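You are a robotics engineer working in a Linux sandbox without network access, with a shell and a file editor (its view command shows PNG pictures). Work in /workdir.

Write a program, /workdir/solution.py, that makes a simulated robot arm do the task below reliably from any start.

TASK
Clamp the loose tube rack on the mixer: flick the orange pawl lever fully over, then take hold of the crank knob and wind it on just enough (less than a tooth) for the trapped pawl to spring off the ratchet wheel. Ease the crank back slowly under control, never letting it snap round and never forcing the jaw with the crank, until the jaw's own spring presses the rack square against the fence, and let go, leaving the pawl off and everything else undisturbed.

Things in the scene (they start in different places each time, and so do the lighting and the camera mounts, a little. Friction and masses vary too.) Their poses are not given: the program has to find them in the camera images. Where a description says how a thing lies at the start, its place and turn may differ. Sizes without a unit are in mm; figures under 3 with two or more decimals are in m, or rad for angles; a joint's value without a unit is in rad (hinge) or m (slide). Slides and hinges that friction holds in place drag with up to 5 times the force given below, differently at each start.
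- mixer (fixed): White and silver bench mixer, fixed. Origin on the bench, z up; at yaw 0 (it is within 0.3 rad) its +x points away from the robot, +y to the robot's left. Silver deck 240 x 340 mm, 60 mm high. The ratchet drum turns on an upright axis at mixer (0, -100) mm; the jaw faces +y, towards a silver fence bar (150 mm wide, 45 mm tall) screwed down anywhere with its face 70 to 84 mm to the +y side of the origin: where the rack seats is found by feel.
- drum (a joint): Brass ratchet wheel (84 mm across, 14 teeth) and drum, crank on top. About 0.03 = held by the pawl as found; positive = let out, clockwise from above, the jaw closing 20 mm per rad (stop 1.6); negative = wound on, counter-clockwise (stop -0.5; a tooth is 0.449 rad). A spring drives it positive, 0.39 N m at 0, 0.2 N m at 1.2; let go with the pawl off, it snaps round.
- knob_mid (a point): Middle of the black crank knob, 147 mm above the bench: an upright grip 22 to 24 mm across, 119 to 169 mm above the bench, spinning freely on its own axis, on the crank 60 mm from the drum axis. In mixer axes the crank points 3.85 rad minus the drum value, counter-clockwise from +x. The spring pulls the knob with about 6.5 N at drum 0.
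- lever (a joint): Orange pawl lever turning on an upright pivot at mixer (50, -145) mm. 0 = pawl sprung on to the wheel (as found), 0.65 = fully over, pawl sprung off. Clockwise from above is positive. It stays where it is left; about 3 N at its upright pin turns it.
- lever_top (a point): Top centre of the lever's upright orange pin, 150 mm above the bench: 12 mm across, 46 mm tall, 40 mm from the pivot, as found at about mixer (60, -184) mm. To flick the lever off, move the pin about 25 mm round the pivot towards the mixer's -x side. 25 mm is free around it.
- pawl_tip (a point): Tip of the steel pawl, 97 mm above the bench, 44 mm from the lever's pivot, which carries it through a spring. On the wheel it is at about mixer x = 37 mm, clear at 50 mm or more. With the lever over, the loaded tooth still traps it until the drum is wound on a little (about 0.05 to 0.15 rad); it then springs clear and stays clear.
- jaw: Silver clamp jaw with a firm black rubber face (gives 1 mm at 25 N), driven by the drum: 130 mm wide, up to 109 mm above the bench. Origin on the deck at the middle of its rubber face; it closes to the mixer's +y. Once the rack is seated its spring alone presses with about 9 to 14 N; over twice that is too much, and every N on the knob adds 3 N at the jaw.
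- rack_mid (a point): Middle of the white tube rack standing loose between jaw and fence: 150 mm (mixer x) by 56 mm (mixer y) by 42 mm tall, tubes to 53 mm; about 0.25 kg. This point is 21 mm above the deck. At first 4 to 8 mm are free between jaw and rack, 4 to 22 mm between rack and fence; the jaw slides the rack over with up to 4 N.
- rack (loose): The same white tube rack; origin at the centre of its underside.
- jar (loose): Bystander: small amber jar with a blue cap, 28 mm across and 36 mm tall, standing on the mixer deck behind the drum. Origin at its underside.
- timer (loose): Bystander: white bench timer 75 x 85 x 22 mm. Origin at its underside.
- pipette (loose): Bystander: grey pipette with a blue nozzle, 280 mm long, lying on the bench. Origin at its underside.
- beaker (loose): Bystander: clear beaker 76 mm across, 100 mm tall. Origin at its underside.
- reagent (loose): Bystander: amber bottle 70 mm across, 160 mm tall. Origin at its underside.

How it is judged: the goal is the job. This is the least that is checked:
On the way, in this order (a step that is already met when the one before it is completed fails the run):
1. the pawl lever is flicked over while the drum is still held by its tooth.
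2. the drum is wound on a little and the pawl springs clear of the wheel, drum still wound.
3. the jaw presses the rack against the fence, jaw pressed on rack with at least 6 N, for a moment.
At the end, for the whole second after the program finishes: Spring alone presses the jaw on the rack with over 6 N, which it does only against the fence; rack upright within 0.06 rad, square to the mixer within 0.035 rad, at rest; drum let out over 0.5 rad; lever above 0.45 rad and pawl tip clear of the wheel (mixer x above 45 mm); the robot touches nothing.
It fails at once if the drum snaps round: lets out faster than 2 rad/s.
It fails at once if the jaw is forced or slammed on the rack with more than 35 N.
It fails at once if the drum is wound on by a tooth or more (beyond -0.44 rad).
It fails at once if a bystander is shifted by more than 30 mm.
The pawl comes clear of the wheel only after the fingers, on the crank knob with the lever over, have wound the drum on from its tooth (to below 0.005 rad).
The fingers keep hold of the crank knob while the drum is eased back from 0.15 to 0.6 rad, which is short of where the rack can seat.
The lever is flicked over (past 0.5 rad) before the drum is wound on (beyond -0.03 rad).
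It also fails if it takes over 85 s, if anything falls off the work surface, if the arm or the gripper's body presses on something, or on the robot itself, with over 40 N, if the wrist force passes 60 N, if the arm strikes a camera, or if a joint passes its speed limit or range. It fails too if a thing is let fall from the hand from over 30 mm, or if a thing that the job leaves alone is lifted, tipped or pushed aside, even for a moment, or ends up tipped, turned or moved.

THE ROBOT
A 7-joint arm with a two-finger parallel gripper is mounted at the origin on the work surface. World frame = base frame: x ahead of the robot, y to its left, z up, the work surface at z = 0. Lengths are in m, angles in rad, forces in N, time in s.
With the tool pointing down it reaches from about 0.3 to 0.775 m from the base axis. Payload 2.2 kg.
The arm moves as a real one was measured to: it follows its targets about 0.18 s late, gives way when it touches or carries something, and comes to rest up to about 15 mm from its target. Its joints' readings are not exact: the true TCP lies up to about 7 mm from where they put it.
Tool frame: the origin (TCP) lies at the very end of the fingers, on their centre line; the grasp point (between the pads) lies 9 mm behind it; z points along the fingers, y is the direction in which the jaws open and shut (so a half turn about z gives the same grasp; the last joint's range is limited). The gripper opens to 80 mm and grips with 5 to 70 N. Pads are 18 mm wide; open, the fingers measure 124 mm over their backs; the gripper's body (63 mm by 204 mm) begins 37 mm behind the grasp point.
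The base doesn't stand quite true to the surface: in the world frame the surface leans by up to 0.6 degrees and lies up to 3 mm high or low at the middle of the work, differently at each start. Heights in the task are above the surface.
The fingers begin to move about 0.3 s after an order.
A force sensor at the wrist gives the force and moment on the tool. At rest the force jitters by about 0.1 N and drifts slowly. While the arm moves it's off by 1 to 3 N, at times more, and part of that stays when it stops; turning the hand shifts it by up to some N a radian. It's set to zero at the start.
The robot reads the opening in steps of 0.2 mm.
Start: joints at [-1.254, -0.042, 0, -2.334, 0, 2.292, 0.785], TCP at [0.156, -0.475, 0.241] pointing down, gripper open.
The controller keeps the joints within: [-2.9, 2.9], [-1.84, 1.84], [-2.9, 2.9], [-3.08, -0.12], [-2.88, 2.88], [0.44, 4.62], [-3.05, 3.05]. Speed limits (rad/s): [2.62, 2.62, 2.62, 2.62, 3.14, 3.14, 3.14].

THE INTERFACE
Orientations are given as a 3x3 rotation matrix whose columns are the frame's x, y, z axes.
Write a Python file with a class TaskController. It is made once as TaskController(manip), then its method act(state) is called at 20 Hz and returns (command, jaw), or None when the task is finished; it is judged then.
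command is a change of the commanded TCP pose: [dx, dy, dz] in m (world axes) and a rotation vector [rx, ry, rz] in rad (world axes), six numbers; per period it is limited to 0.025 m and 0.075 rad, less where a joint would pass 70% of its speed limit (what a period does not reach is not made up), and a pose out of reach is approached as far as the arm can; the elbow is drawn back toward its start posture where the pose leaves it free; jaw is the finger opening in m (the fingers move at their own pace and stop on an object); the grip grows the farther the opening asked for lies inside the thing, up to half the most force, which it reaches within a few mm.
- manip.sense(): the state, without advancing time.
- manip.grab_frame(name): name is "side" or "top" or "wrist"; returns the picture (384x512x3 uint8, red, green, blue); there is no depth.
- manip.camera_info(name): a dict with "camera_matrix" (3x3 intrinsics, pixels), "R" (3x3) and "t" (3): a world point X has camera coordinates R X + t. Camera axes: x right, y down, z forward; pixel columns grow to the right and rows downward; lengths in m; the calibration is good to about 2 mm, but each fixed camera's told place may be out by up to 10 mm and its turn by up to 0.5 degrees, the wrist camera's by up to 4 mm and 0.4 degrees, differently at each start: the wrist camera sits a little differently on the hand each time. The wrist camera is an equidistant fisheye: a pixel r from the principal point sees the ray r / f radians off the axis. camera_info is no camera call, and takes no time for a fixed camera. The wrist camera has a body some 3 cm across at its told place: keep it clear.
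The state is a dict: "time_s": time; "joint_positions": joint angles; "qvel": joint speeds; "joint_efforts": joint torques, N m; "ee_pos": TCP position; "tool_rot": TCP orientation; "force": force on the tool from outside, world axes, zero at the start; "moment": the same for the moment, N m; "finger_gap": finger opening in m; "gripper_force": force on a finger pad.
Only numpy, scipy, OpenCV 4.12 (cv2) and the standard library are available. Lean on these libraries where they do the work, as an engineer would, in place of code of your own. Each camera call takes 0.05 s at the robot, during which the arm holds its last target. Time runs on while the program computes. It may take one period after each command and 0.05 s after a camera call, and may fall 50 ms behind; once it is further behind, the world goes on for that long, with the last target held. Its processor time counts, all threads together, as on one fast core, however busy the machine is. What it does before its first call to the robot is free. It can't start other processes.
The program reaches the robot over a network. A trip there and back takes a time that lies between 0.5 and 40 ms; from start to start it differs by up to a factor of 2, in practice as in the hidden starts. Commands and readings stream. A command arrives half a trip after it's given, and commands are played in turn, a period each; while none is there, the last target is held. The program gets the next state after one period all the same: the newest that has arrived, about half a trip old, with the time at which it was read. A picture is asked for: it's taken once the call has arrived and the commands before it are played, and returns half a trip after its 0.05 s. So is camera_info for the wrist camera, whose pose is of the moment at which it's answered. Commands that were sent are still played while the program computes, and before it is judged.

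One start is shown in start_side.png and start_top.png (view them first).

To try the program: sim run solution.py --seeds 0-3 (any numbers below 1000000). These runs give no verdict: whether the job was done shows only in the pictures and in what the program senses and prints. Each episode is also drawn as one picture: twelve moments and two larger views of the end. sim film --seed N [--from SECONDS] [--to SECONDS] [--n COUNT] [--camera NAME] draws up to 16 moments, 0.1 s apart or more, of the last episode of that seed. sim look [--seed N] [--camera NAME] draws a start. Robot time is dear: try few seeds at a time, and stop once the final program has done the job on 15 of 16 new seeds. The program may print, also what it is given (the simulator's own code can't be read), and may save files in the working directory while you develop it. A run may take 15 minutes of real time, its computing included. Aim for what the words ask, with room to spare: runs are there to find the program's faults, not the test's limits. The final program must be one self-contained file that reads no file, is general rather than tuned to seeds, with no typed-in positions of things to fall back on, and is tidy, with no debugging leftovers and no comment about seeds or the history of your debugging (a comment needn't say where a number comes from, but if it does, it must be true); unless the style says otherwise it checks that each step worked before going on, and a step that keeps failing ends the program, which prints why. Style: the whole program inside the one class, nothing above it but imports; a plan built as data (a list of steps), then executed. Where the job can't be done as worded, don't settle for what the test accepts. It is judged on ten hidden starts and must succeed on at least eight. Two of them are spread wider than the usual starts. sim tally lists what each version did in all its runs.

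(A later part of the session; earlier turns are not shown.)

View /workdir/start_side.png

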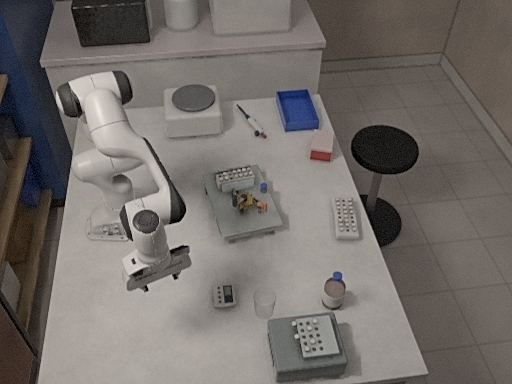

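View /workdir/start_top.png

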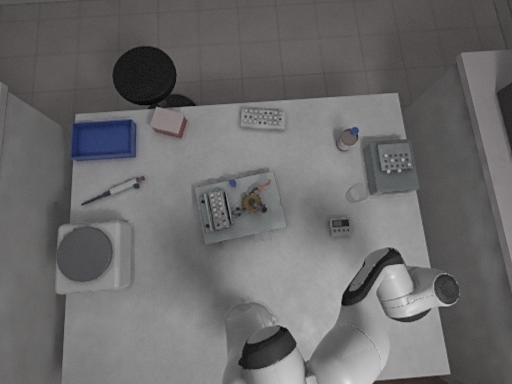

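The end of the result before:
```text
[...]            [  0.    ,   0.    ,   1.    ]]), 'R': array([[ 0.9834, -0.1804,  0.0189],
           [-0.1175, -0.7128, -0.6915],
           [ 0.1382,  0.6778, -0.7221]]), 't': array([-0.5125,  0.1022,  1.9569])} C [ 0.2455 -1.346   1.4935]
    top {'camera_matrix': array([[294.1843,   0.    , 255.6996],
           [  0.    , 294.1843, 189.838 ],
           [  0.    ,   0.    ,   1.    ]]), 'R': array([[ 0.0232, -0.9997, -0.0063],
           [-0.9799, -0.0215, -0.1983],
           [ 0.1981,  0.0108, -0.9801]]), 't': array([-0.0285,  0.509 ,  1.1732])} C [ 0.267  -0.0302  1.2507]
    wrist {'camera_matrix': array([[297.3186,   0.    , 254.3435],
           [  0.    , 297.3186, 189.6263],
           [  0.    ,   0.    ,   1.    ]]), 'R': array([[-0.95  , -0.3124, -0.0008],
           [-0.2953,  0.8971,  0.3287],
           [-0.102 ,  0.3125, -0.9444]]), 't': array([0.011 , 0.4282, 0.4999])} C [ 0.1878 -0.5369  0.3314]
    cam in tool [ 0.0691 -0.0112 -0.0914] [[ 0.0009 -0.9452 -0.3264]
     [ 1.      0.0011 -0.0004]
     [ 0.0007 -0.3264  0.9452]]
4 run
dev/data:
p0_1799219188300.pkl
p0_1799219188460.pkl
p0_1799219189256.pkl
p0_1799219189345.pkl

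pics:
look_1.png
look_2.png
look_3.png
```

```bash
cd /workdir; cat > dev/v0.py <<'E'
import pickle,glob,cv2,numpy as np
rows=[]
for f in sorted(glob.glob('dev/data/p0_*')):
    d=pickle.load(open(f,'rb')); r=[]
    for n in ('top','side'):
        im,ci=d[n]; p=ci['camera_matrix']@(ci['R']@np.array([.52,0.02,.08])+ci['t']); p=(p[:2]/p[2]).astype(int)
        r.append(cv2.resize(im[p[1]-55:p[1]+55,p[0]-55:p[0]+55,::-1],None,fx=4,fy=4,interpolation=cv2.INTER_CUBIC))
    rows.append(np.vstack(r))
cv2.imwrite('dev/v.png',np.hstack(rows))
E
python3 dev/v0.py
```

View /workdir/dev/v.png

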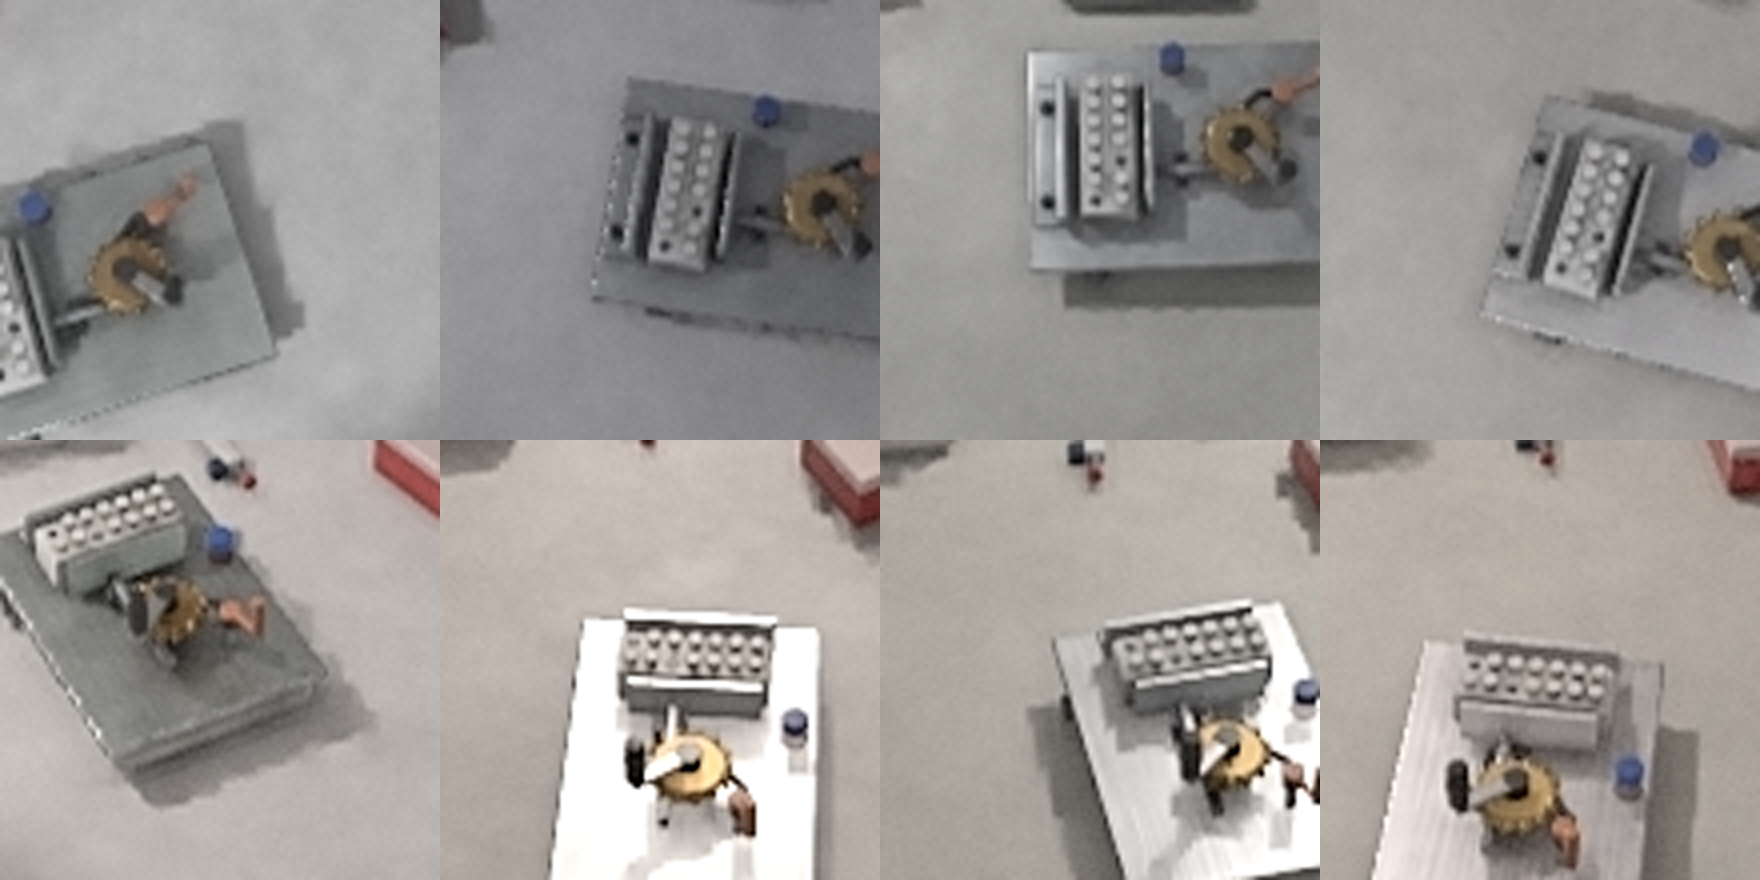

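```bash
cd /workdir; cat > dev/v1.py <<'E'
import pickle,glob,cv2,numpy as np
for f in sorted(glob.glob('dev/data/p0_*')):
    d=pickle.load(open(f,'rb')); r=[]
    im,ci=d['top']
    h=cv2.cvtColor(cv2.GaussianBlur(im,(3,3),0),cv2.COLOR_RGB2HSV)
    for nm,m in (('brass',cv2.inRange(h,(14,80,40),(30,255,255))),('orange',cv2.inRange(h,(3,80,40),(13,255,255)))):
        n,l,s,c=cv2.connectedComponentsWithStats(m)
        for i in range(1,n):
            if s[i,4]>8:
                R=ci['R'];C=-R.T@ci['t'];v=R.T@np.linalg.solve(ci['camera_matrix'],[*c[i],1]);P=C+v*(0.1-C[2])/v[2]
                print(nm,s[i,4],c[i].round(),np.median(h[l==i],0),P.round(3))
    print()
E
python3 dev/v1.py
```

```text
brass 33 [225. 197.] [ 16.  85. 103.] [0.491 0.103 0.1  ]
brass 55 [218. 204.] [ 17.  83. 128.] [0.463 0.131 0.1  ]

brass 91 [279. 190.] [17. 86. 98.] [ 0.517 -0.132  0.1  ]

brass 63 [278. 166.] [ 18.  87. 107.] [ 0.599 -0.106  0.1  ]

brass 66 [282. 199.] [ 18.   85.  127.5] [ 0.483 -0.144  0.1  ]
brass 22 [291. 197.] [ 18.   83.  102.5] [ 0.49  -0.178  0.1  ]
```

```bash
cd /workdir; cat > dev/probe1.py <<'E'
import numpy as np, cv2, pickle, time
from scipy.spatial.transform import Rotation as Rot
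class TaskController:
    def __init__(s, m):
        s.m=m; s.g=s.run(); s.log=[]; s.shots=[]; s.jaw=0.08
    def act(s, st):
        s.st=st
        if not s.log: s.p=st['ee_pos'].copy(); s.R=st['tool_rot'].copy()
        s.log.append((dict(st),s.p.copy(),s.R.copy(),s.jaw))
        try: return next(s.g)
        except StopIteration:
            pickle.dump((s.log,s.shots),open('/workdir/dev/data/p1_%d.pkl'%int(time.time()*1000),'wb')); return None
    def cmd(s,p,R):
        c=np.r_[p-s.p,Rot.from_matrix(R@s.R.T).as_rotvec()]; s.p=p.copy(); s.R=R.copy(); return c,s.jaw
    def move(s,p,R,v=0.25):
        p0,R0=s.p.copy(),s.R.copy(); w=Rot.from_matrix(R@R0.T).as_rotvec()
        n=int(max(np.linalg.norm(p-p0)/v,np.linalg.norm(w)/0.8,0.4)*1.5*20)
        for i in range(1,n+1):
            u=i/n;u=u*u*(3-2*u)
            yield s.cmd(p0+u*(p-p0),Rot.from_rotvec(u*w).as_matrix()@R0)
    def wait(s,t):
        for i in range(int(t*20)): yield s.cmd(s.p,s.R)
    def shot(s,n='wrist'):
        im=s.m.grab_frame(n); s.shots.append((n,im,s.m.camera_info(n),s.m.sense())); return im,s.shots[-1][2]
    def run(s):
        im,ci=s.shot('top'); s.shot('side')
        h=cv2.cvtColor(cv2.GaussianBlur(im,(3,3),0),cv2.COLOR_RGB2HSV)
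        m=cv2.inRange(h,(13,60,40),(30,255,255))
        sc=cv2.blur(m.astype(np.float32),(19,19)); sc[:130]=0; sc[270:]=0; sc[:,:150]=0; sc[:,340:]=0
        y,x=np.unravel_index(sc.argmax(),sc.shape)
        R=ci['R'];C=-R.T@ci['t'];v=R.T@np.linalg.solve(ci['camera_matrix'],[x,y,1]);P=C+v*(0.1-C[2])/v[2]
        print(P)
        D=np.diag([1.,-1,-1])
        yield from s.move(s.p+[0,0,0.06],s.R)
        for off,yaw in (((-.02,-.03,.29),0),((-.02,-.03,.21),0),((-.07,-.04,.21),0),((.02,-.10,.21),0),((0,0.06,.23),0),((0,-.04,.23),-0.9)):
            yield from s.move(np.r_[P[:2],0]+off,Rot.from_rotvec([0,0,yaw]).as_matrix()@D)
            yield from s.wait(0.8)
            s.shot(); print((s.st['ee_pos']-s.p).round(4),Rot.from_matrix(s.st['tool_rot']@s.R.T).as_rotvec().round(4),s.st['force'].round(2))
        s.jaw=0.0
        yield from s.wait(1.6)
        s.shot()
E
sim run dev/probe1.py --seeds 0-1; ls dev/data pics
```

```text
seed 0: ran (15.7 s)
  peaks (forces smoothed over 0.04 s; joint_speed as a share of its limit): {'wrist_N': 1.52, 'joint_speed': 0.31}
  printed:
    [ 0.4827527  -0.15896519  0.1       ]
    [-0.006   0.005  -0.0023] [ 0.0089  0.0025 -0.0225] [-5.16 -1.91 -0.15]
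    [-0.0006  0.0024 -0.0051] [ 0.0196  0.009  -0.0067] [-5.19 -2.21  0.14]
    [ 0.0034  0.0004 -0.0044] [ 0.0139  0.0147 -0.0223] [-5.16 -2.18 -0.03]
    [-0.0009  0.0036 -0.0054] [ 0.007  -0.0151 -0.0237] [-4.91 -2.06 -0.46]
    [ 0.0056 -0.0018 -0.0054] [ 0.0043 -0.0027  0.0148] [-5.05 -2.42 -0.12]
    [-0.0034  0.0041 -0.0034] [ 0.0015 -0.0132  0.0181] [-1.93  0.24 -0.1 ]
seed 1: ran (16.99 s)
  peaks (forces smoothed over 0.04 s; joint_speed as a share of its limit): {'wrist_N': 1.53, 'joint_speed': 0.22}
  printed:
    [0.47085542 0.11819254 0.1       ]
    [-0.008  -0.001  -0.0023] [0.0087 0.0088 0.0126] [1.02 3.78 0.26]
    [-0.002   0.0005 -0.0041] [0.0127 0.0179 0.0122] [0.94 3.89 0.12]
    [ 0.0022  0.0001 -0.0037] [0.0029 0.0217 0.0109] [ 1.48  3.89 -0.13]
    [-0.0035  0.0016 -0.0049] [ 0.0094 -0.0055 -0.0229] [1.14 3.81 0.1 ]
    [-0.0021 -0.0009 -0.0056] [ 0.0103 -0.0061  0.0127] [ 1.13  3.4  -0.12]
    [ 0.0059  0.0039 -0.0071] [0.0087 0.0069 0.0162] [1.49 0.93 0.15]
seed 0 drawn, picture: /workdir/pics/film_6_0.png
seed 1 drawn, picture: /workdir/pics/film_6_1.png
2 run
dev/data:
p0_1799219188300.pkl
p0_1799219188460.pkl
p0_1799219189256.pkl
p0_1799219189345.pkl
p1_1799219258560.pkl
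p1_1799219258902.pkl

pics:
film_6_0.png
film_6_1.png
look_1.png
look_2.png
look_3.png
```

```bash
cd /workdir; cat > dev/v2.py <<'E'
import pickle,glob,cv2,numpy as np
for k,f in enumerate(sorted(glob.glob('dev/data/p1_*'))):
    log,sh=pickle.load(open(f,'rb'))
    ims=[s[1][...,::-1] for s in sh if s[0]=='wrist']
    ims=ims[:5]+ims[6:]
    cv2.imwrite('dev/w%d.png'%k,np.vstack([np.hstack(ims[:3]),np.hstack(ims[3:6])]))
    cv2.imwrite('dev/big%d.png'%k,cv2.resize(ims[1],None,fx=3,fy=3,interpolation=cv2.INTER_CUBIC))
E
python3 dev/v2.py
```

View /workdir/dev/w0.png

View /workdir/dev/w1.png

View /workdir/dev/big0.png

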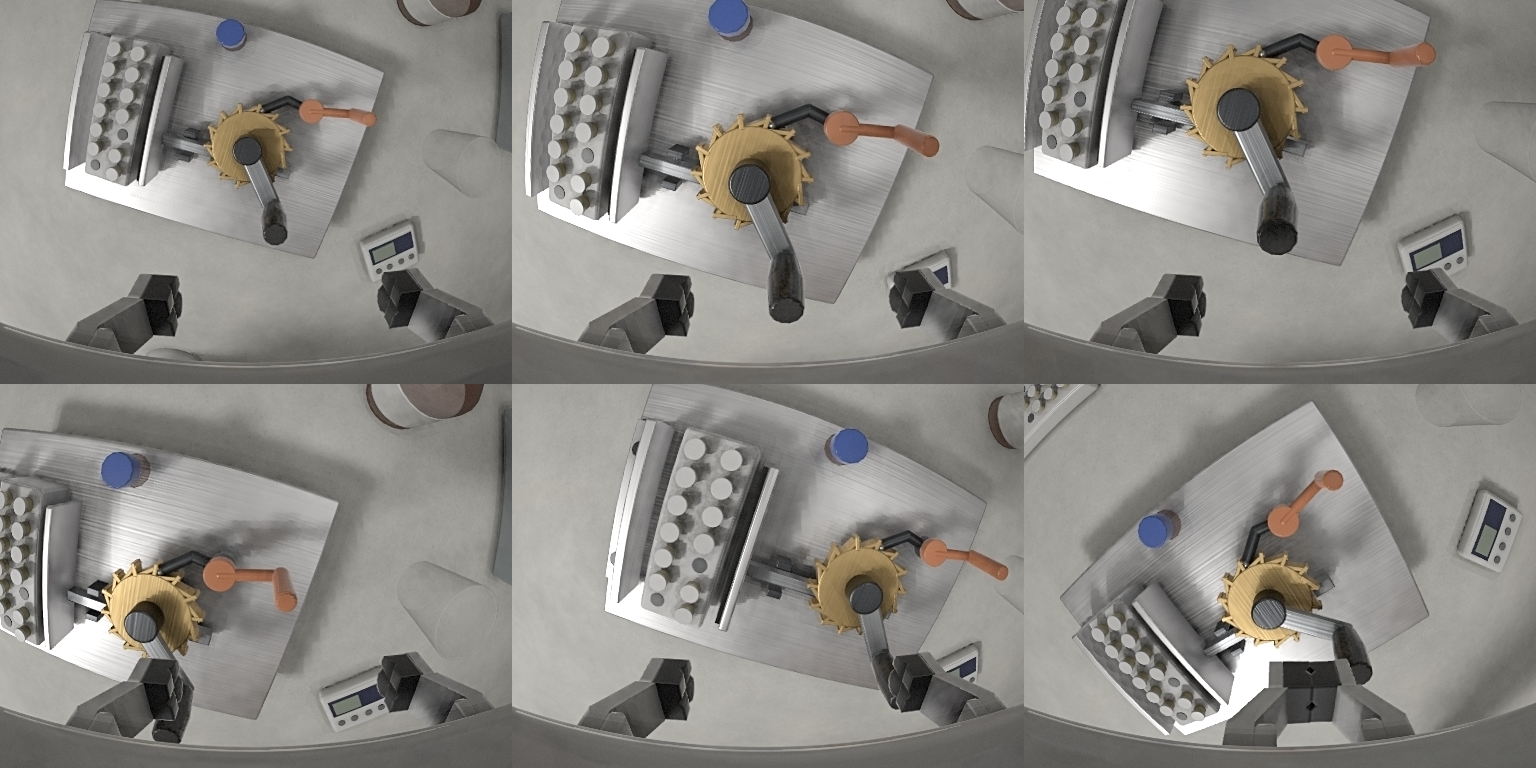

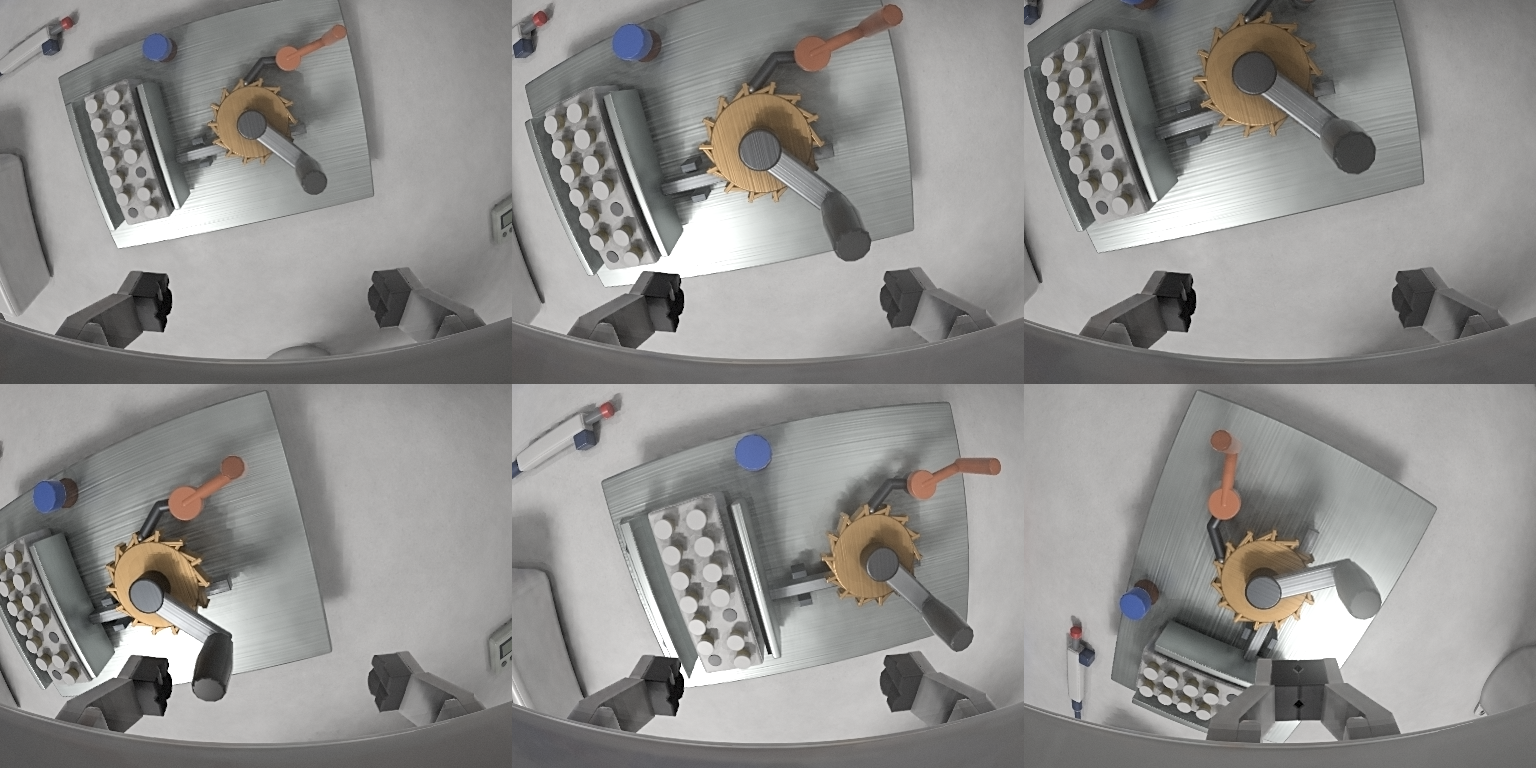

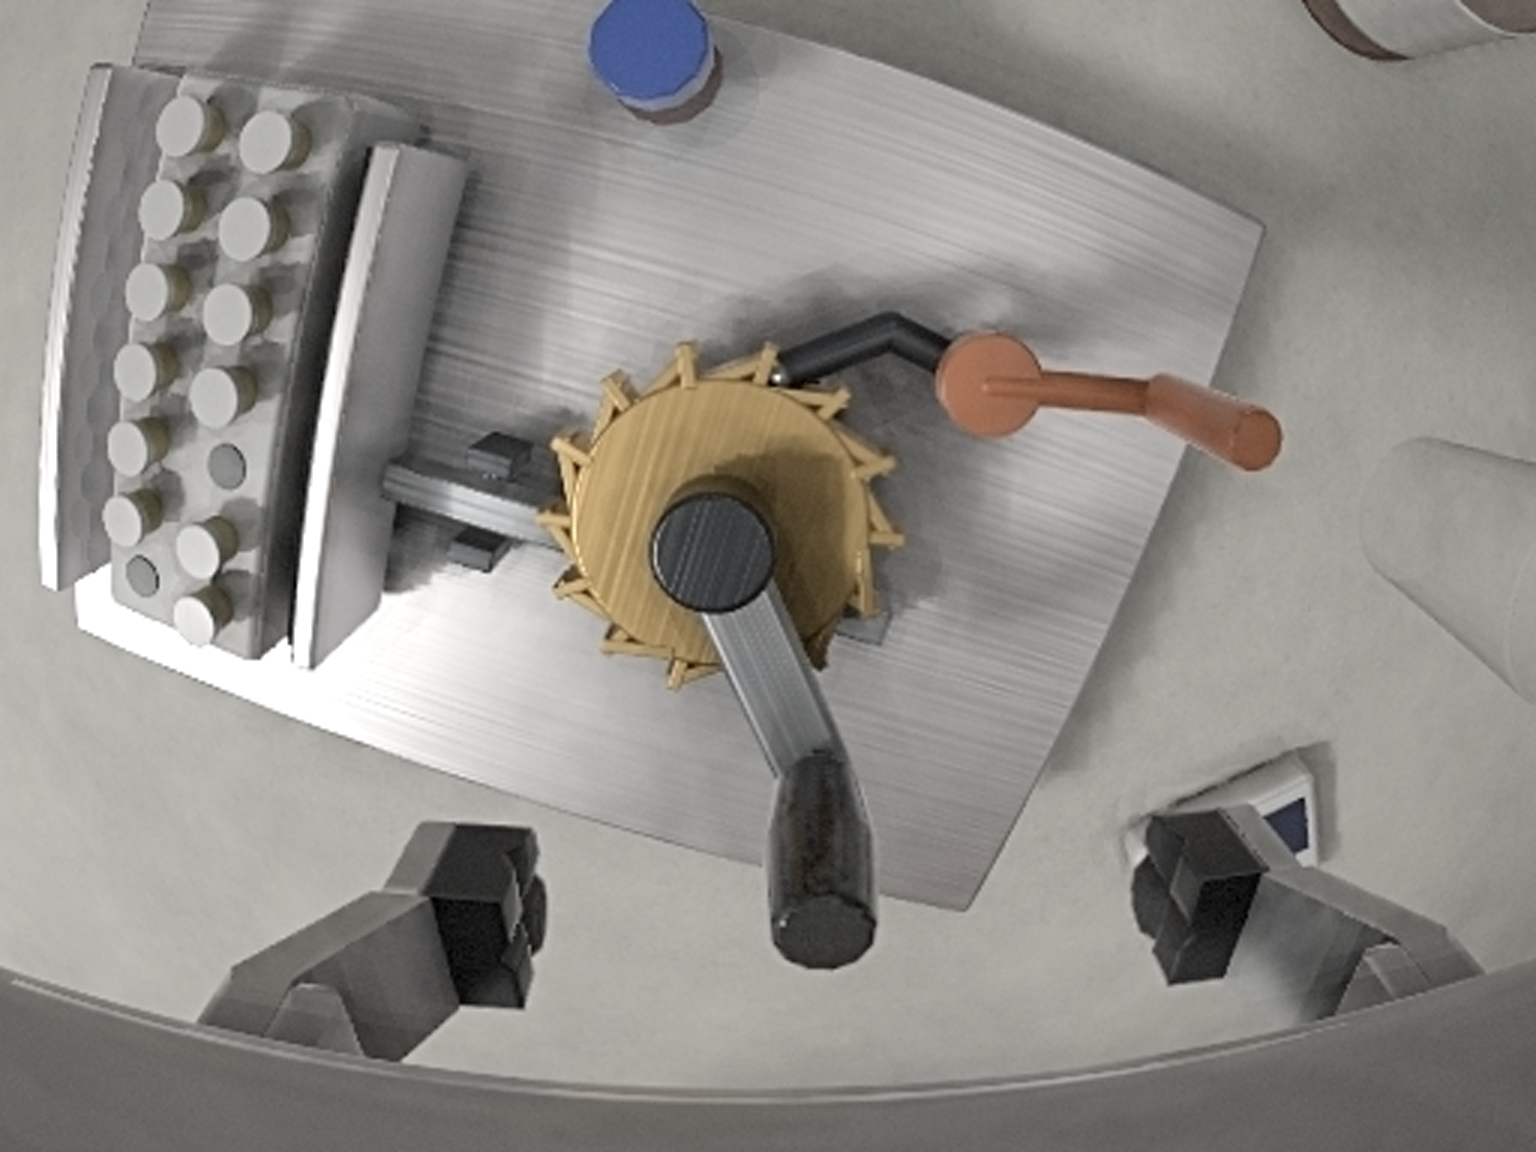

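```bash
cd /workdir; cat > dev/plot.py <<'E'
import numpy as np, cv2
COL=[(0,0,220),(0,150,0),(220,0,0),(0,160,220),(160,0,160),(120,120,0),(0,0,0)]
def plot(t,panels,fn,W=1500,H=210):
    out=[]
    t=np.asarray(t)
    for name,Y in panels:
        Y=np.asarray(Y,float).reshape(len(t),-1); im=np.full((H,W,3),255,np.uint8)
        lo,hi=np.nanmin(Y),np.nanmax(Y); hi+=1e-6; 
        fx=lambda a:(60+(a-t[0])/(t[-1]-t[0])*(W-70)); fy=lambda a:(H-15-(a-lo)/(hi-lo)*(H-30))
        st=10**np.floor(np.log10((hi-lo)/2.5)); st*= 2 if (hi-lo)/st>12 else 1
        for v in np.arange(np.ceil(lo/st)*st,hi,st):
            cv2.line(im,(60,int(fy(v))),(W,int(fy(v))),(215,)*3 if abs(v)>1e-9 else (130,)*3); cv2.putText(im,'%.4g'%round(v,6),(2,int(fy(v))+4),0,.4,(0,0,0))
        for v in np.arange(np.ceil(t[0]),t[-1],1 if t[-1]-t[0]<45 else 2):
            cv2.line(im,(int(fx(v)),0),(int(fx(v)),H),(225,)*3); cv2.putText(im,'%d'%v,(int(fx(v)),H-2),0,.4,(0,0,0))
        for k in range(Y.shape[1]):
            ok=np.isfinite(Y[:,k])
            cv2.polylines(im,[np.c_[fx(t[ok]),fy(Y[ok,k])].astype(np.int32)],False,COL[k%7],1,cv2.LINE_AA)
        cv2.putText(im,name,(70,14),0,.5,(0,0,0)); out.append(im)
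    cv2.imwrite(fn,np.vstack(out))
E
cat > dev/v3.py <<'E'
import pickle,glob,cv2,numpy as np,sys
sys.path.insert(0,'dev'); from plot import plot
from scipy.spatial.transform import Rotation as Rot
f=sorted(glob.glob('dev/data/p1_*'))[0]
log,sh=pickle.load(open(f,'rb'))
t=[l[0]['time_s'] for l in log]; P=np.array([l[0]['ee_pos'] for l in log]); C=np.array([l[1] for l in log])
plot(t,[('pos',np.c_[P,C]),('err mm',1000*(P-C)),('rot err',[Rot.from_matrix(l[0]['tool_rot']@l[2].T).as_rotvec() for l in log]),('F',[l[0]['force'] for l in log]),('M',[l[0]['moment'] for l in log]),('gap',[l[0]['finger_gap'] for l in log])],'dev/v.png')
print(np.diff(t).round(3)[:60])
ims=[]
for f in sorted(glob.glob('dev/data/p1_*')):
    log,sh=pickle.load(open(f,'rb'))
    for k in (3,8,0):
        im=cv2.GaussianBlur(sh[k][1],(0,0),0.7).astype(np.float32)+8
        if k==0: im=cv2.resize(im[120:270,150:350],(512,384))
        rb=np.log(im[...,0]/im[...,2]); rg=np.log(im[...,0]/im[...,1]); rb-=np.median(rb); rg-=np.median(rg)
        ims.append(np.vstack([np.clip(rb*255,0,255),np.clip((rg/np.maximum(rb,.1))*255*(rb>.25),0,255)]).astype(np.uint8))
        H=np.histogram((rg/np.maximum(rb,.1))[rb>.3],np.arange(0,1.01,.05))[0]; print(H, np.percentile(rb[rb>.3],[10,50,90]))
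cv2.imwrite('dev/v2.png',np.vstack([np.hstack(ims[:3]),np.hstack(ims[3:])]))
E
python3 dev/v3.py
```

View /workdir/dev/v.png

View /workdir/dev/v2.png

```text
[0.158 0.05  0.05  0.05  0.05  0.05  0.05  0.05  0.05  0.05  0.05  0.05
 0.05  0.05  0.05  0.05  0.05  0.05  0.05  0.05  0.05  0.05  0.05  0.05
 0.05  0.05  0.05  0.05  0.05  0.05  0.05  0.05  0.05  0.05  0.05  0.05
 0.05  0.05  0.05  0.05  0.05  0.05  0.05  0.05  0.05  0.05  0.05  0.05
 0.05  0.05  0.05  0.05  0.05  0.05  0.05  0.05  0.05  0.05  0.05  0.05 ]
[   0    0    0    0    1  153 6359  512   37    2    0   42 1431  481
  103    3    0    0    0    0] [0.36710415 0.46735173 0.5715555 ]
[   0    0    0    0    0  152 4284  439   59    3    0   89 1192  285
   28    0    0    0    0    0] [0.35979417 0.4499374  0.61170268]
[  0   0   0   0   0   0 283 452   0   0   0   0   0  54  15   0   0   0
   0  45] [0.3074989  0.33855048 0.36994913]
[   0    0    0    0    0    0    6 5690 1253   28    0    0  647 1187
  199    0    0    0    0   57] [0.35332701 0.46478528 0.53601968]
[   0    0    0    0    0    0   11 4023  768    8    0    2 1042  609
    3    0    0    0    0   43] [0.34759333 0.47445792 0.57881153]
[  0   0   0   0   0   0   0 263 672   1   0   0   0  89   0   0   0   0
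   0 705] [0.31475313 0.36069241 0.44221505]
```

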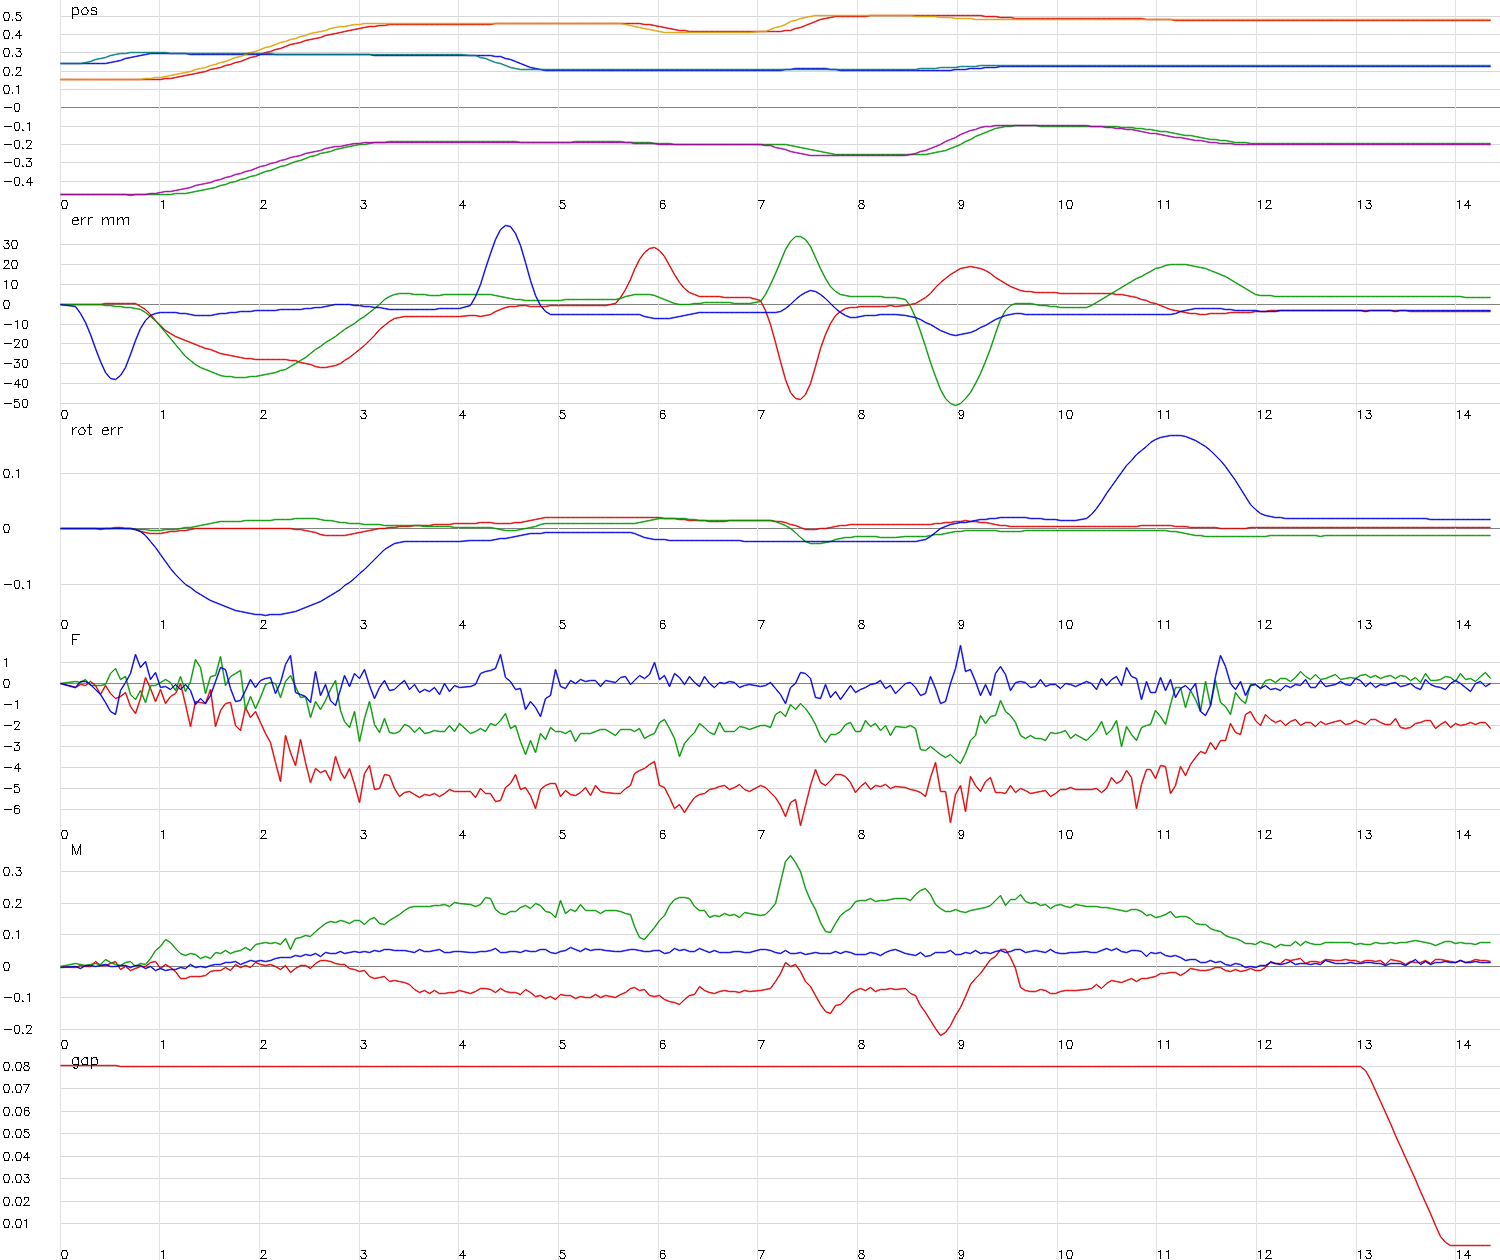

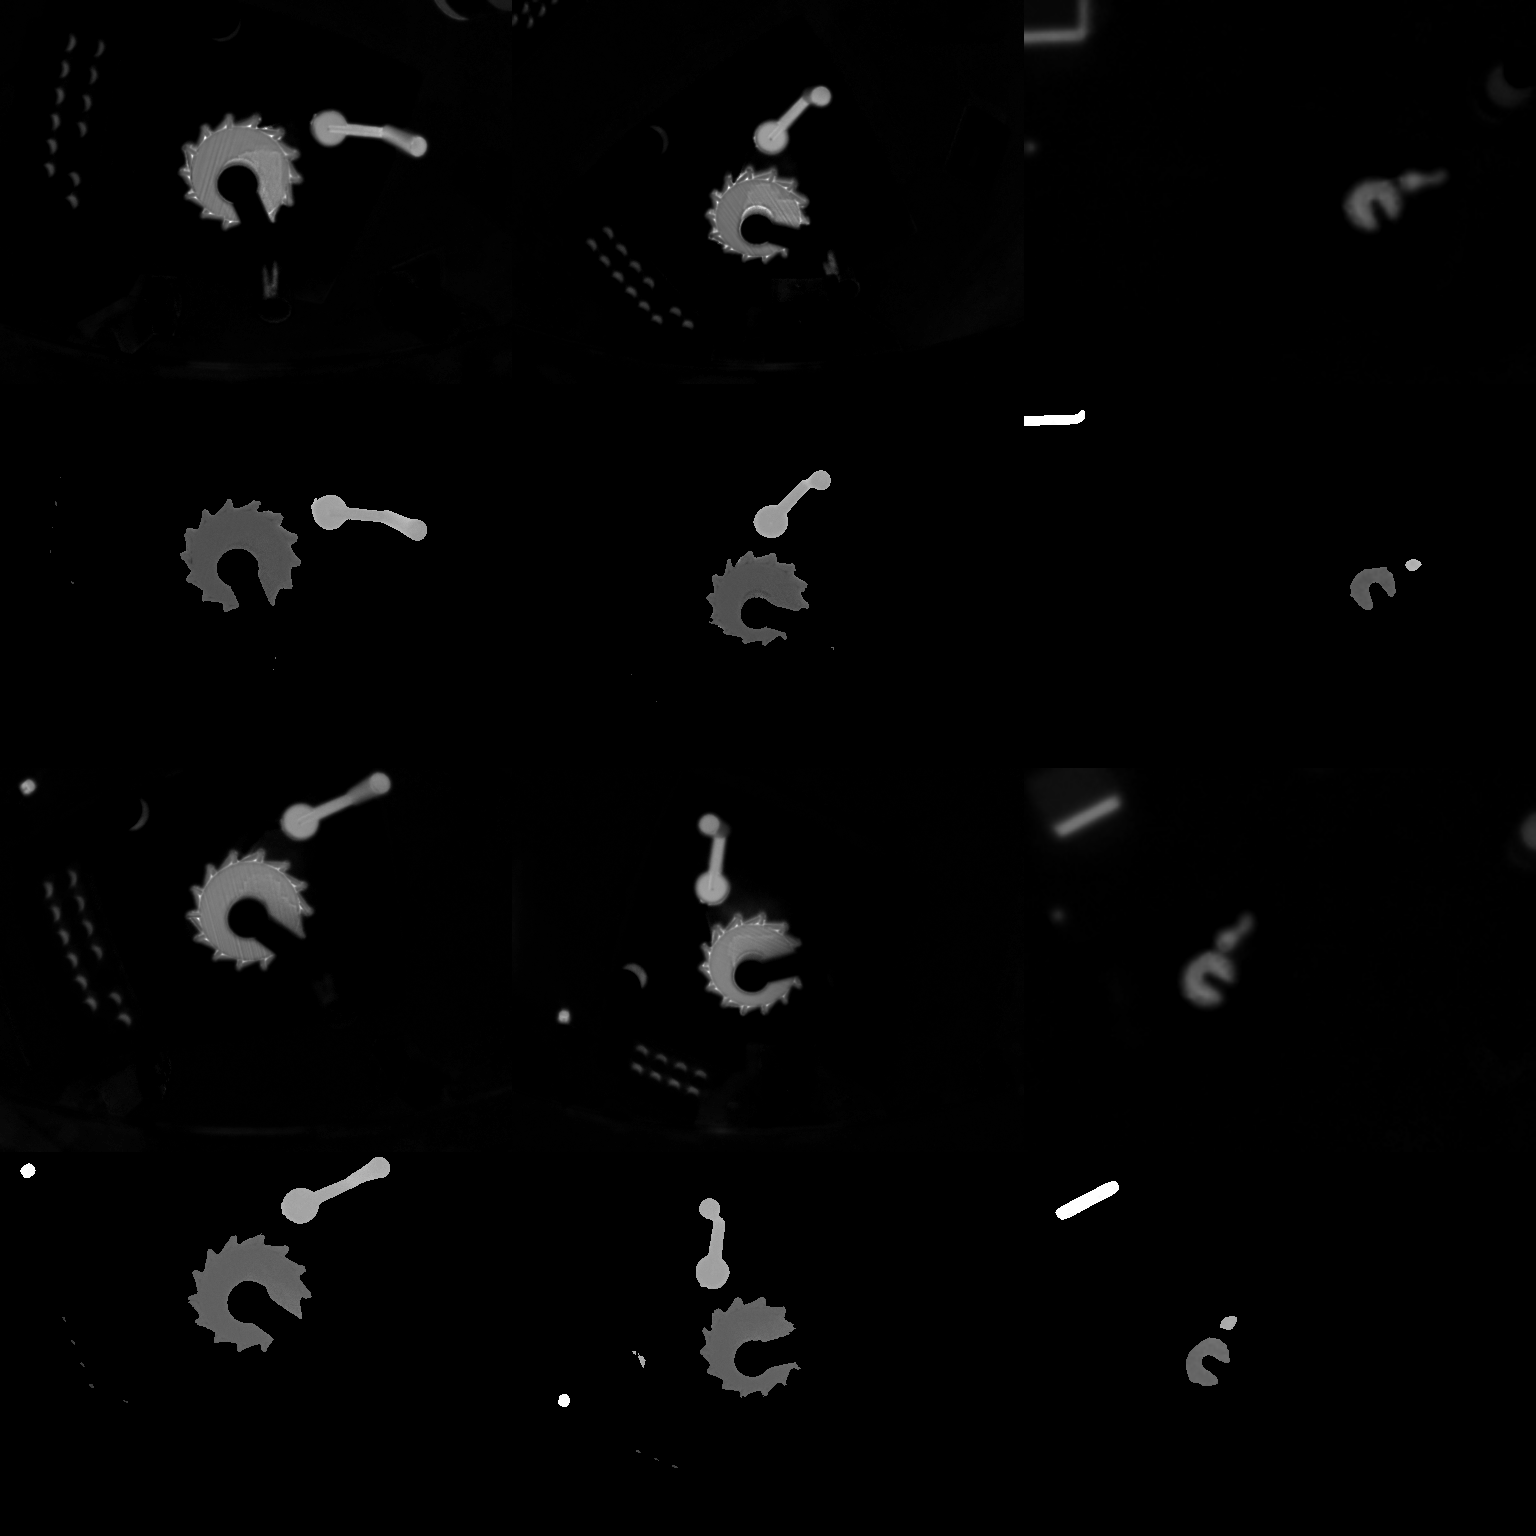

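```bash
cd /workdir; cat > dev/fit0.py <<'E'
import pickle,glob,cv2,numpy as np,time
from scipy.optimize import least_squares
from scipy.spatial.transform import Rotation as Rot
np.set_printoptions(precision=4,suppress=True,linewidth=180)
def masks(im):
    im=cv2.GaussianBlur(im.astype(np.float32),(0,0),0.7)+8
    g=np.median((im/im.mean(2,keepdims=True))[::4,::4].reshape(-1,3),0); im/=g
    r,g,b=im.transpose(2,0,1)
    warm=r-b; hue=(r-g)/np.maximum(warm,1)
    out=[]
    for lo,hi in ((.1,.48),(.52,.88)):
        m=(warm>0.13*r)&(hue>lo)&(hue<hi)
        n,l,s,c=cv2.connectedComponentsWithStats(m.astype(np.uint8))
        w=np.bincount(l.ravel(),(warm/r).ravel()**3); w[0]=0
        m=l==w.argmax(); m&=warm>0.45*np.percentile(warm[m],60)
        out.append(m)
    return out
def rays(px,ci):
    K=ci['camera_matrix']; u=(px-K[:2,2])/K[0,0]; a=np.linalg.norm(u,axis=1,keepdims=True)
    return np.c_[u*np.sinc(a/np.pi),np.cos(a)]@ci['R']
def segd(p,a,b):
    d=b-a; t=np.clip(((p-a)*np.conj(d)).real/(abs(d)**2+1e-12),0,1); return abs(p-a-t*d)
names='x y z yaw cx cy zw rw a1 b1 zh0 zh1 rh za ra rp lev'.split()
for f in sorted(glob.glob('dev/data/p1_*')):
    log,sh=pickle.load(open(f,'rb')); V=[]
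    for n,im,ci,st in sh[2:8]:
        ms=masks(im); v=[]
        for m in ms:
            c=np.vstack([c[:,0] for c in cv2.findContours(m.astype(np.uint8),cv2.RETR_EXTERNAL,cv2.CHAIN_APPROX_NONE)[0]]).astype(float)
            c=c[(c.min(1)>1)&(c[:,0]<510)]
            v.append(rays(c,ci))
        V.append((-ci['R'].T@ci['t'],st['tool_rot'],*v,ms))
    def cut(C,d,z): p=C+d*((z-C[2])/d[:,2])[:,None]; return p[:,0]+1j*p[:,1]
    def res(q,V,sep=False):
        x,y,z,yaw,cx,cy,zw,rw,a1,b1,zh0,zh1,rh,za,ra,rp,lev=q; out=[]
        for C,T,dw,dl,_ in V:
            C=C+T@[cx,cy,0]; loc=lambda d,h:(cut(C,d,z+h)-x-1j*y)*np.exp(-1j*yaw)
            p=loc(dw,zw); ph=14*np.angle(p)
            out.append(abs(p)-rw-a1*np.cos(ph)-b1*np.sin(ph))
            piv=.05-.045j; pin=piv+.04*np.exp(1j*(-1.32-lev))
            out.append(np.min([segd(piv,loc(dl,zh0),loc(dl,zh1))-rh,segd(loc(dl,za),piv,pin)-ra,segd(pin,loc(dl,za),loc(dl,.15))-rp],0))
        return out if sep else np.concatenate(out)*1000
    w=cut(V[0][0],V[0][2],.097); w=(w.real.max()+w.real.min()+1j*(w.imag.max()+w.imag.min()))/2; l=cut(V[0][0],V[0][3],.11).mean()
    q=np.array([w.real,w.imag,0,np.angle(l-w)-np.angle(.055-.062j),0,0,.097,.039,0,0,.095,.108,.011,.105,.004,.006,0])
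    for fs in (3,.7):
        r=least_squares(res,q,args=(V,),loss='cauchy',f_scale=fs,x_scale=[1,1,1,15]+[1]*12+[25]); q=r.x
    print(dict(zip(names,q.round(4).tolist()))); print([round(np.median(abs(o))*1000,2) for o in res(q,V,True)])
    for v in V:
        r=least_squares(lambda a:res(np.r_[a,q[4:]],[v]),q[:4],loss='cauchy',f_scale=.7,x_scale=[1,1,1,15]); print((r.x-q[:4])*1000)
    cv2.imwrite('dev/m%s.png'%f[-7:-4],np.hstack([np.dstack([v[4][0],v[4][1],v[4][1]]).astype(np.uint8)*255 for v in V[:3]]))
E
python3 dev/fit0.py
```

```text
{'x': 0.4776, 'y': -0.1642, 'z': 0.0066, 'yaw': -0.3032, 'cx': 0.0036, 'cy': 0.0013, 'zw': 0.0952, 'rw': 0.0385, 'a1': 0.0023, 'b1': 0.0015, 'zh0': 0.1024, 'zh1': 0.1097, 'rh': 0.0106, 'za': 0.1046, 'ra': 0.0038, 'rp': 0.005, 'lev': 0.0019}
[np.float64(2.21), np.float64(0.87), np.float64(1.22), np.float64(0.22), np.float64(1.48), np.float64(0.49), np.float64(2.23), np.float64(0.6), np.float64(1.6), np.float64(0.74), np.float64(1.37), np.float64(0.2)]
[-1.0296 -1.9214 -0.7074  1.2845]
[-0.1122  0.0882  0.2575  3.6195]
[ 0.155  -0.6679 -0.0468  2.2452]
[ 1.0219  0.4001  0.8404 -1.5269]
[ 0.1319  1.3468  1.6817 -6.4549]
[ 0.4097  0.0419  0.6053 -6.4416]
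{'x': 0.4843, 'y': 0.101, 'z': 0.0033, 'yaw': 0.2519, 'cx': 0.0035, 'cy': 0.0048, 'zw': 0.0969, 'rw': 0.0381, 'a1': 0.002, 'b1': 0.0018, 'zh0': 0.1026, 'zh1': 0.11, 'rh': 0.0108, 'za': 0.1086, 'ra': 0.0039, 'rp': 0.0054, 'lev': -0.0037}
[np.float64(2.62), np.float64(1.21), np.float64(1.41), np.float64(0.26), np.float64(1.51), np.float64(92.22), np.float64(1.71), np.float64(0.7), np.float64(1.82), np.float64(0.52), np.float64(1.37), np.float64(0.27)]
[ 0.1944 -2.6746 -0.927   2.4893]
[-0.1494 -0.174   0.4125  5.6478]
[ 0.1451 -0.1664 -1.4537  7.4615]
[ 0.8041  0.2641 -0.121  -0.0261]
[-0.8792  1.3807  1.7298  1.2602]
[ 0.0675  0.0837  0.5144 -3.6856]
```

```bash
cd /workdir; python3 - <<'E'
s=open('dev/fit0.py').read()
s=s.replace("rp lev'","rp lev rx ry rz'").replace("rp,lev=q","rp,lev,rx,ry,rz=q").replace("C=C+T@[cx,cy,0];","C=C+T@[cx,cy,0]; Q=Rot.from_rotvec(T@[rx,ry,rz]).as_matrix().T; dw=dw@Q; dl=dl@Q;").replace(".006,0])",".006,0,0,0,0])").replace("+[25])","+[25,5,5,5])")
s+='''
    ci=sh[8][2]; T=sh[8][3]['tool_rot']; p=sh[8][3]['ee_pos']
    im=cv2.resize(sh[8][1][...,::-1],None,fx=4,fy=4,interpolation=cv2.INTER_CUBIC)
    for cal,col in ((0,(0,0,255)),(1,(0,255,0))):
      for o in ([.009,0,0],[.009,0,-.009],[.009,0,-.018],[.009,.01,0],[.009,-.01,0]):
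        C=-ci['R'].T@ci['t']+cal*T@[q[4],q[5],0]; X=ci['R']@Rot.from_rotvec(-cal*T@q[-3:]).apply(p+T@o-C)
        a=np.arctan2(np.hypot(*X[:2]),X[2]); u=ci['camera_matrix'][:2,2]+ci['camera_matrix'][0,0]*a*X[:2]/np.hypot(*X[:2])
        cv2.circle(im,tuple((u*4+1.5).astype(int)),3,col,-1)
    cv2.imwrite('dev/f%s.png'%f[-7:-4],im[1000:1500,800:1500])
'''
open('dev/fit1.py','w').write(s)
E
python3 dev/fit1.py; python3 -c "
import cv2,glob,numpy as np
a=np.hstack([cv2.imread(f) for f in sorted(glob.glob('dev/f???.png'))]); b=np.vstack([cv2.imread(f)[:,:1400] for f in sorted(glob.glob('dev/m???.png'))])
cv2.imwrite('dev/v.png',np.vstack([a,b]))"
```

View /workdir/dev/v.png

```text
{'x': 0.4774, 'y': -0.1642, 'z': 0.0059, 'yaw': -0.2966, 'cx': 0.0018, 'cy': 0.0015, 'zw': 0.0956, 'rw': 0.0385, 'a1': 0.0022, 'b1': 0.0016, 'zh0': 0.1029, 'zh1': 0.1096, 'rh': 0.0106, 'za': 0.1057, 'ra': 0.0038, 'rp': 0.0051, 'lev': -0.0028, 'rx': 0.0043, 'ry': 0.008, 'rz': -0.0097}
[np.float64(1.72), np.float64(0.47), np.float64(1.29), np.float64(0.21), np.float64(1.26), np.float64(0.31), np.float64(1.83), np.float64(0.25), np.float64(1.53), np.float64(0.31), np.float64(1.39), np.float64(0.19)]
[-0.3887 -1.4644 -0.6064  0.8208]
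[-0.1773  0.1832  0.3344  2.7116]
[-0.0113 -0.1254  0.6227  0.0198]
[ 0.2393 -0.0085  0.8672  1.1455]
[ 0.8895  1.1269  0.7356 -6.3165]
[ 0.3767  0.1675 -0.1618 -7.1485]
{'x': 0.4844, 'y': 0.1013, 'z': 0.003, 'yaw': 0.2593, 'cx': 0.003, 'cy': 0.0072, 'zw': 0.0974, 'rw': 0.0381, 'a1': 0.0019, 'b1': 0.0018, 'zh0': 0.1015, 'zh1': 0.1093, 'rh': 0.0109, 'za': 0.1048, 'ra': 0.0039, 'rp': 0.005, 'lev': -0.0162, 'rx': 0.0152, 'ry': 0.003, 'rz': -0.0112}
[np.float64(1.75), np.float64(0.65), np.float64(1.43), np.float64(0.27), np.float64(1.47), np.float64(93.8), np.float64(1.62), np.float64(0.19), np.float64(1.46), np.float64(0.23), np.float64(1.3), np.float64(0.25)]
[ 0.512  -1.3789 -0.0734 -0.731 ]
[-0.0372 -0.1556  1.0697  1.7235]
[-0.0436  0.3552 -1.1872  7.2998]
[ 0.1299 -0.3273  1.2949 -0.6585]
[ 0.203   1.3533  0.7136 -5.5862]
[ 0.0241 -0.1528  0.4864 -0.1265]
```

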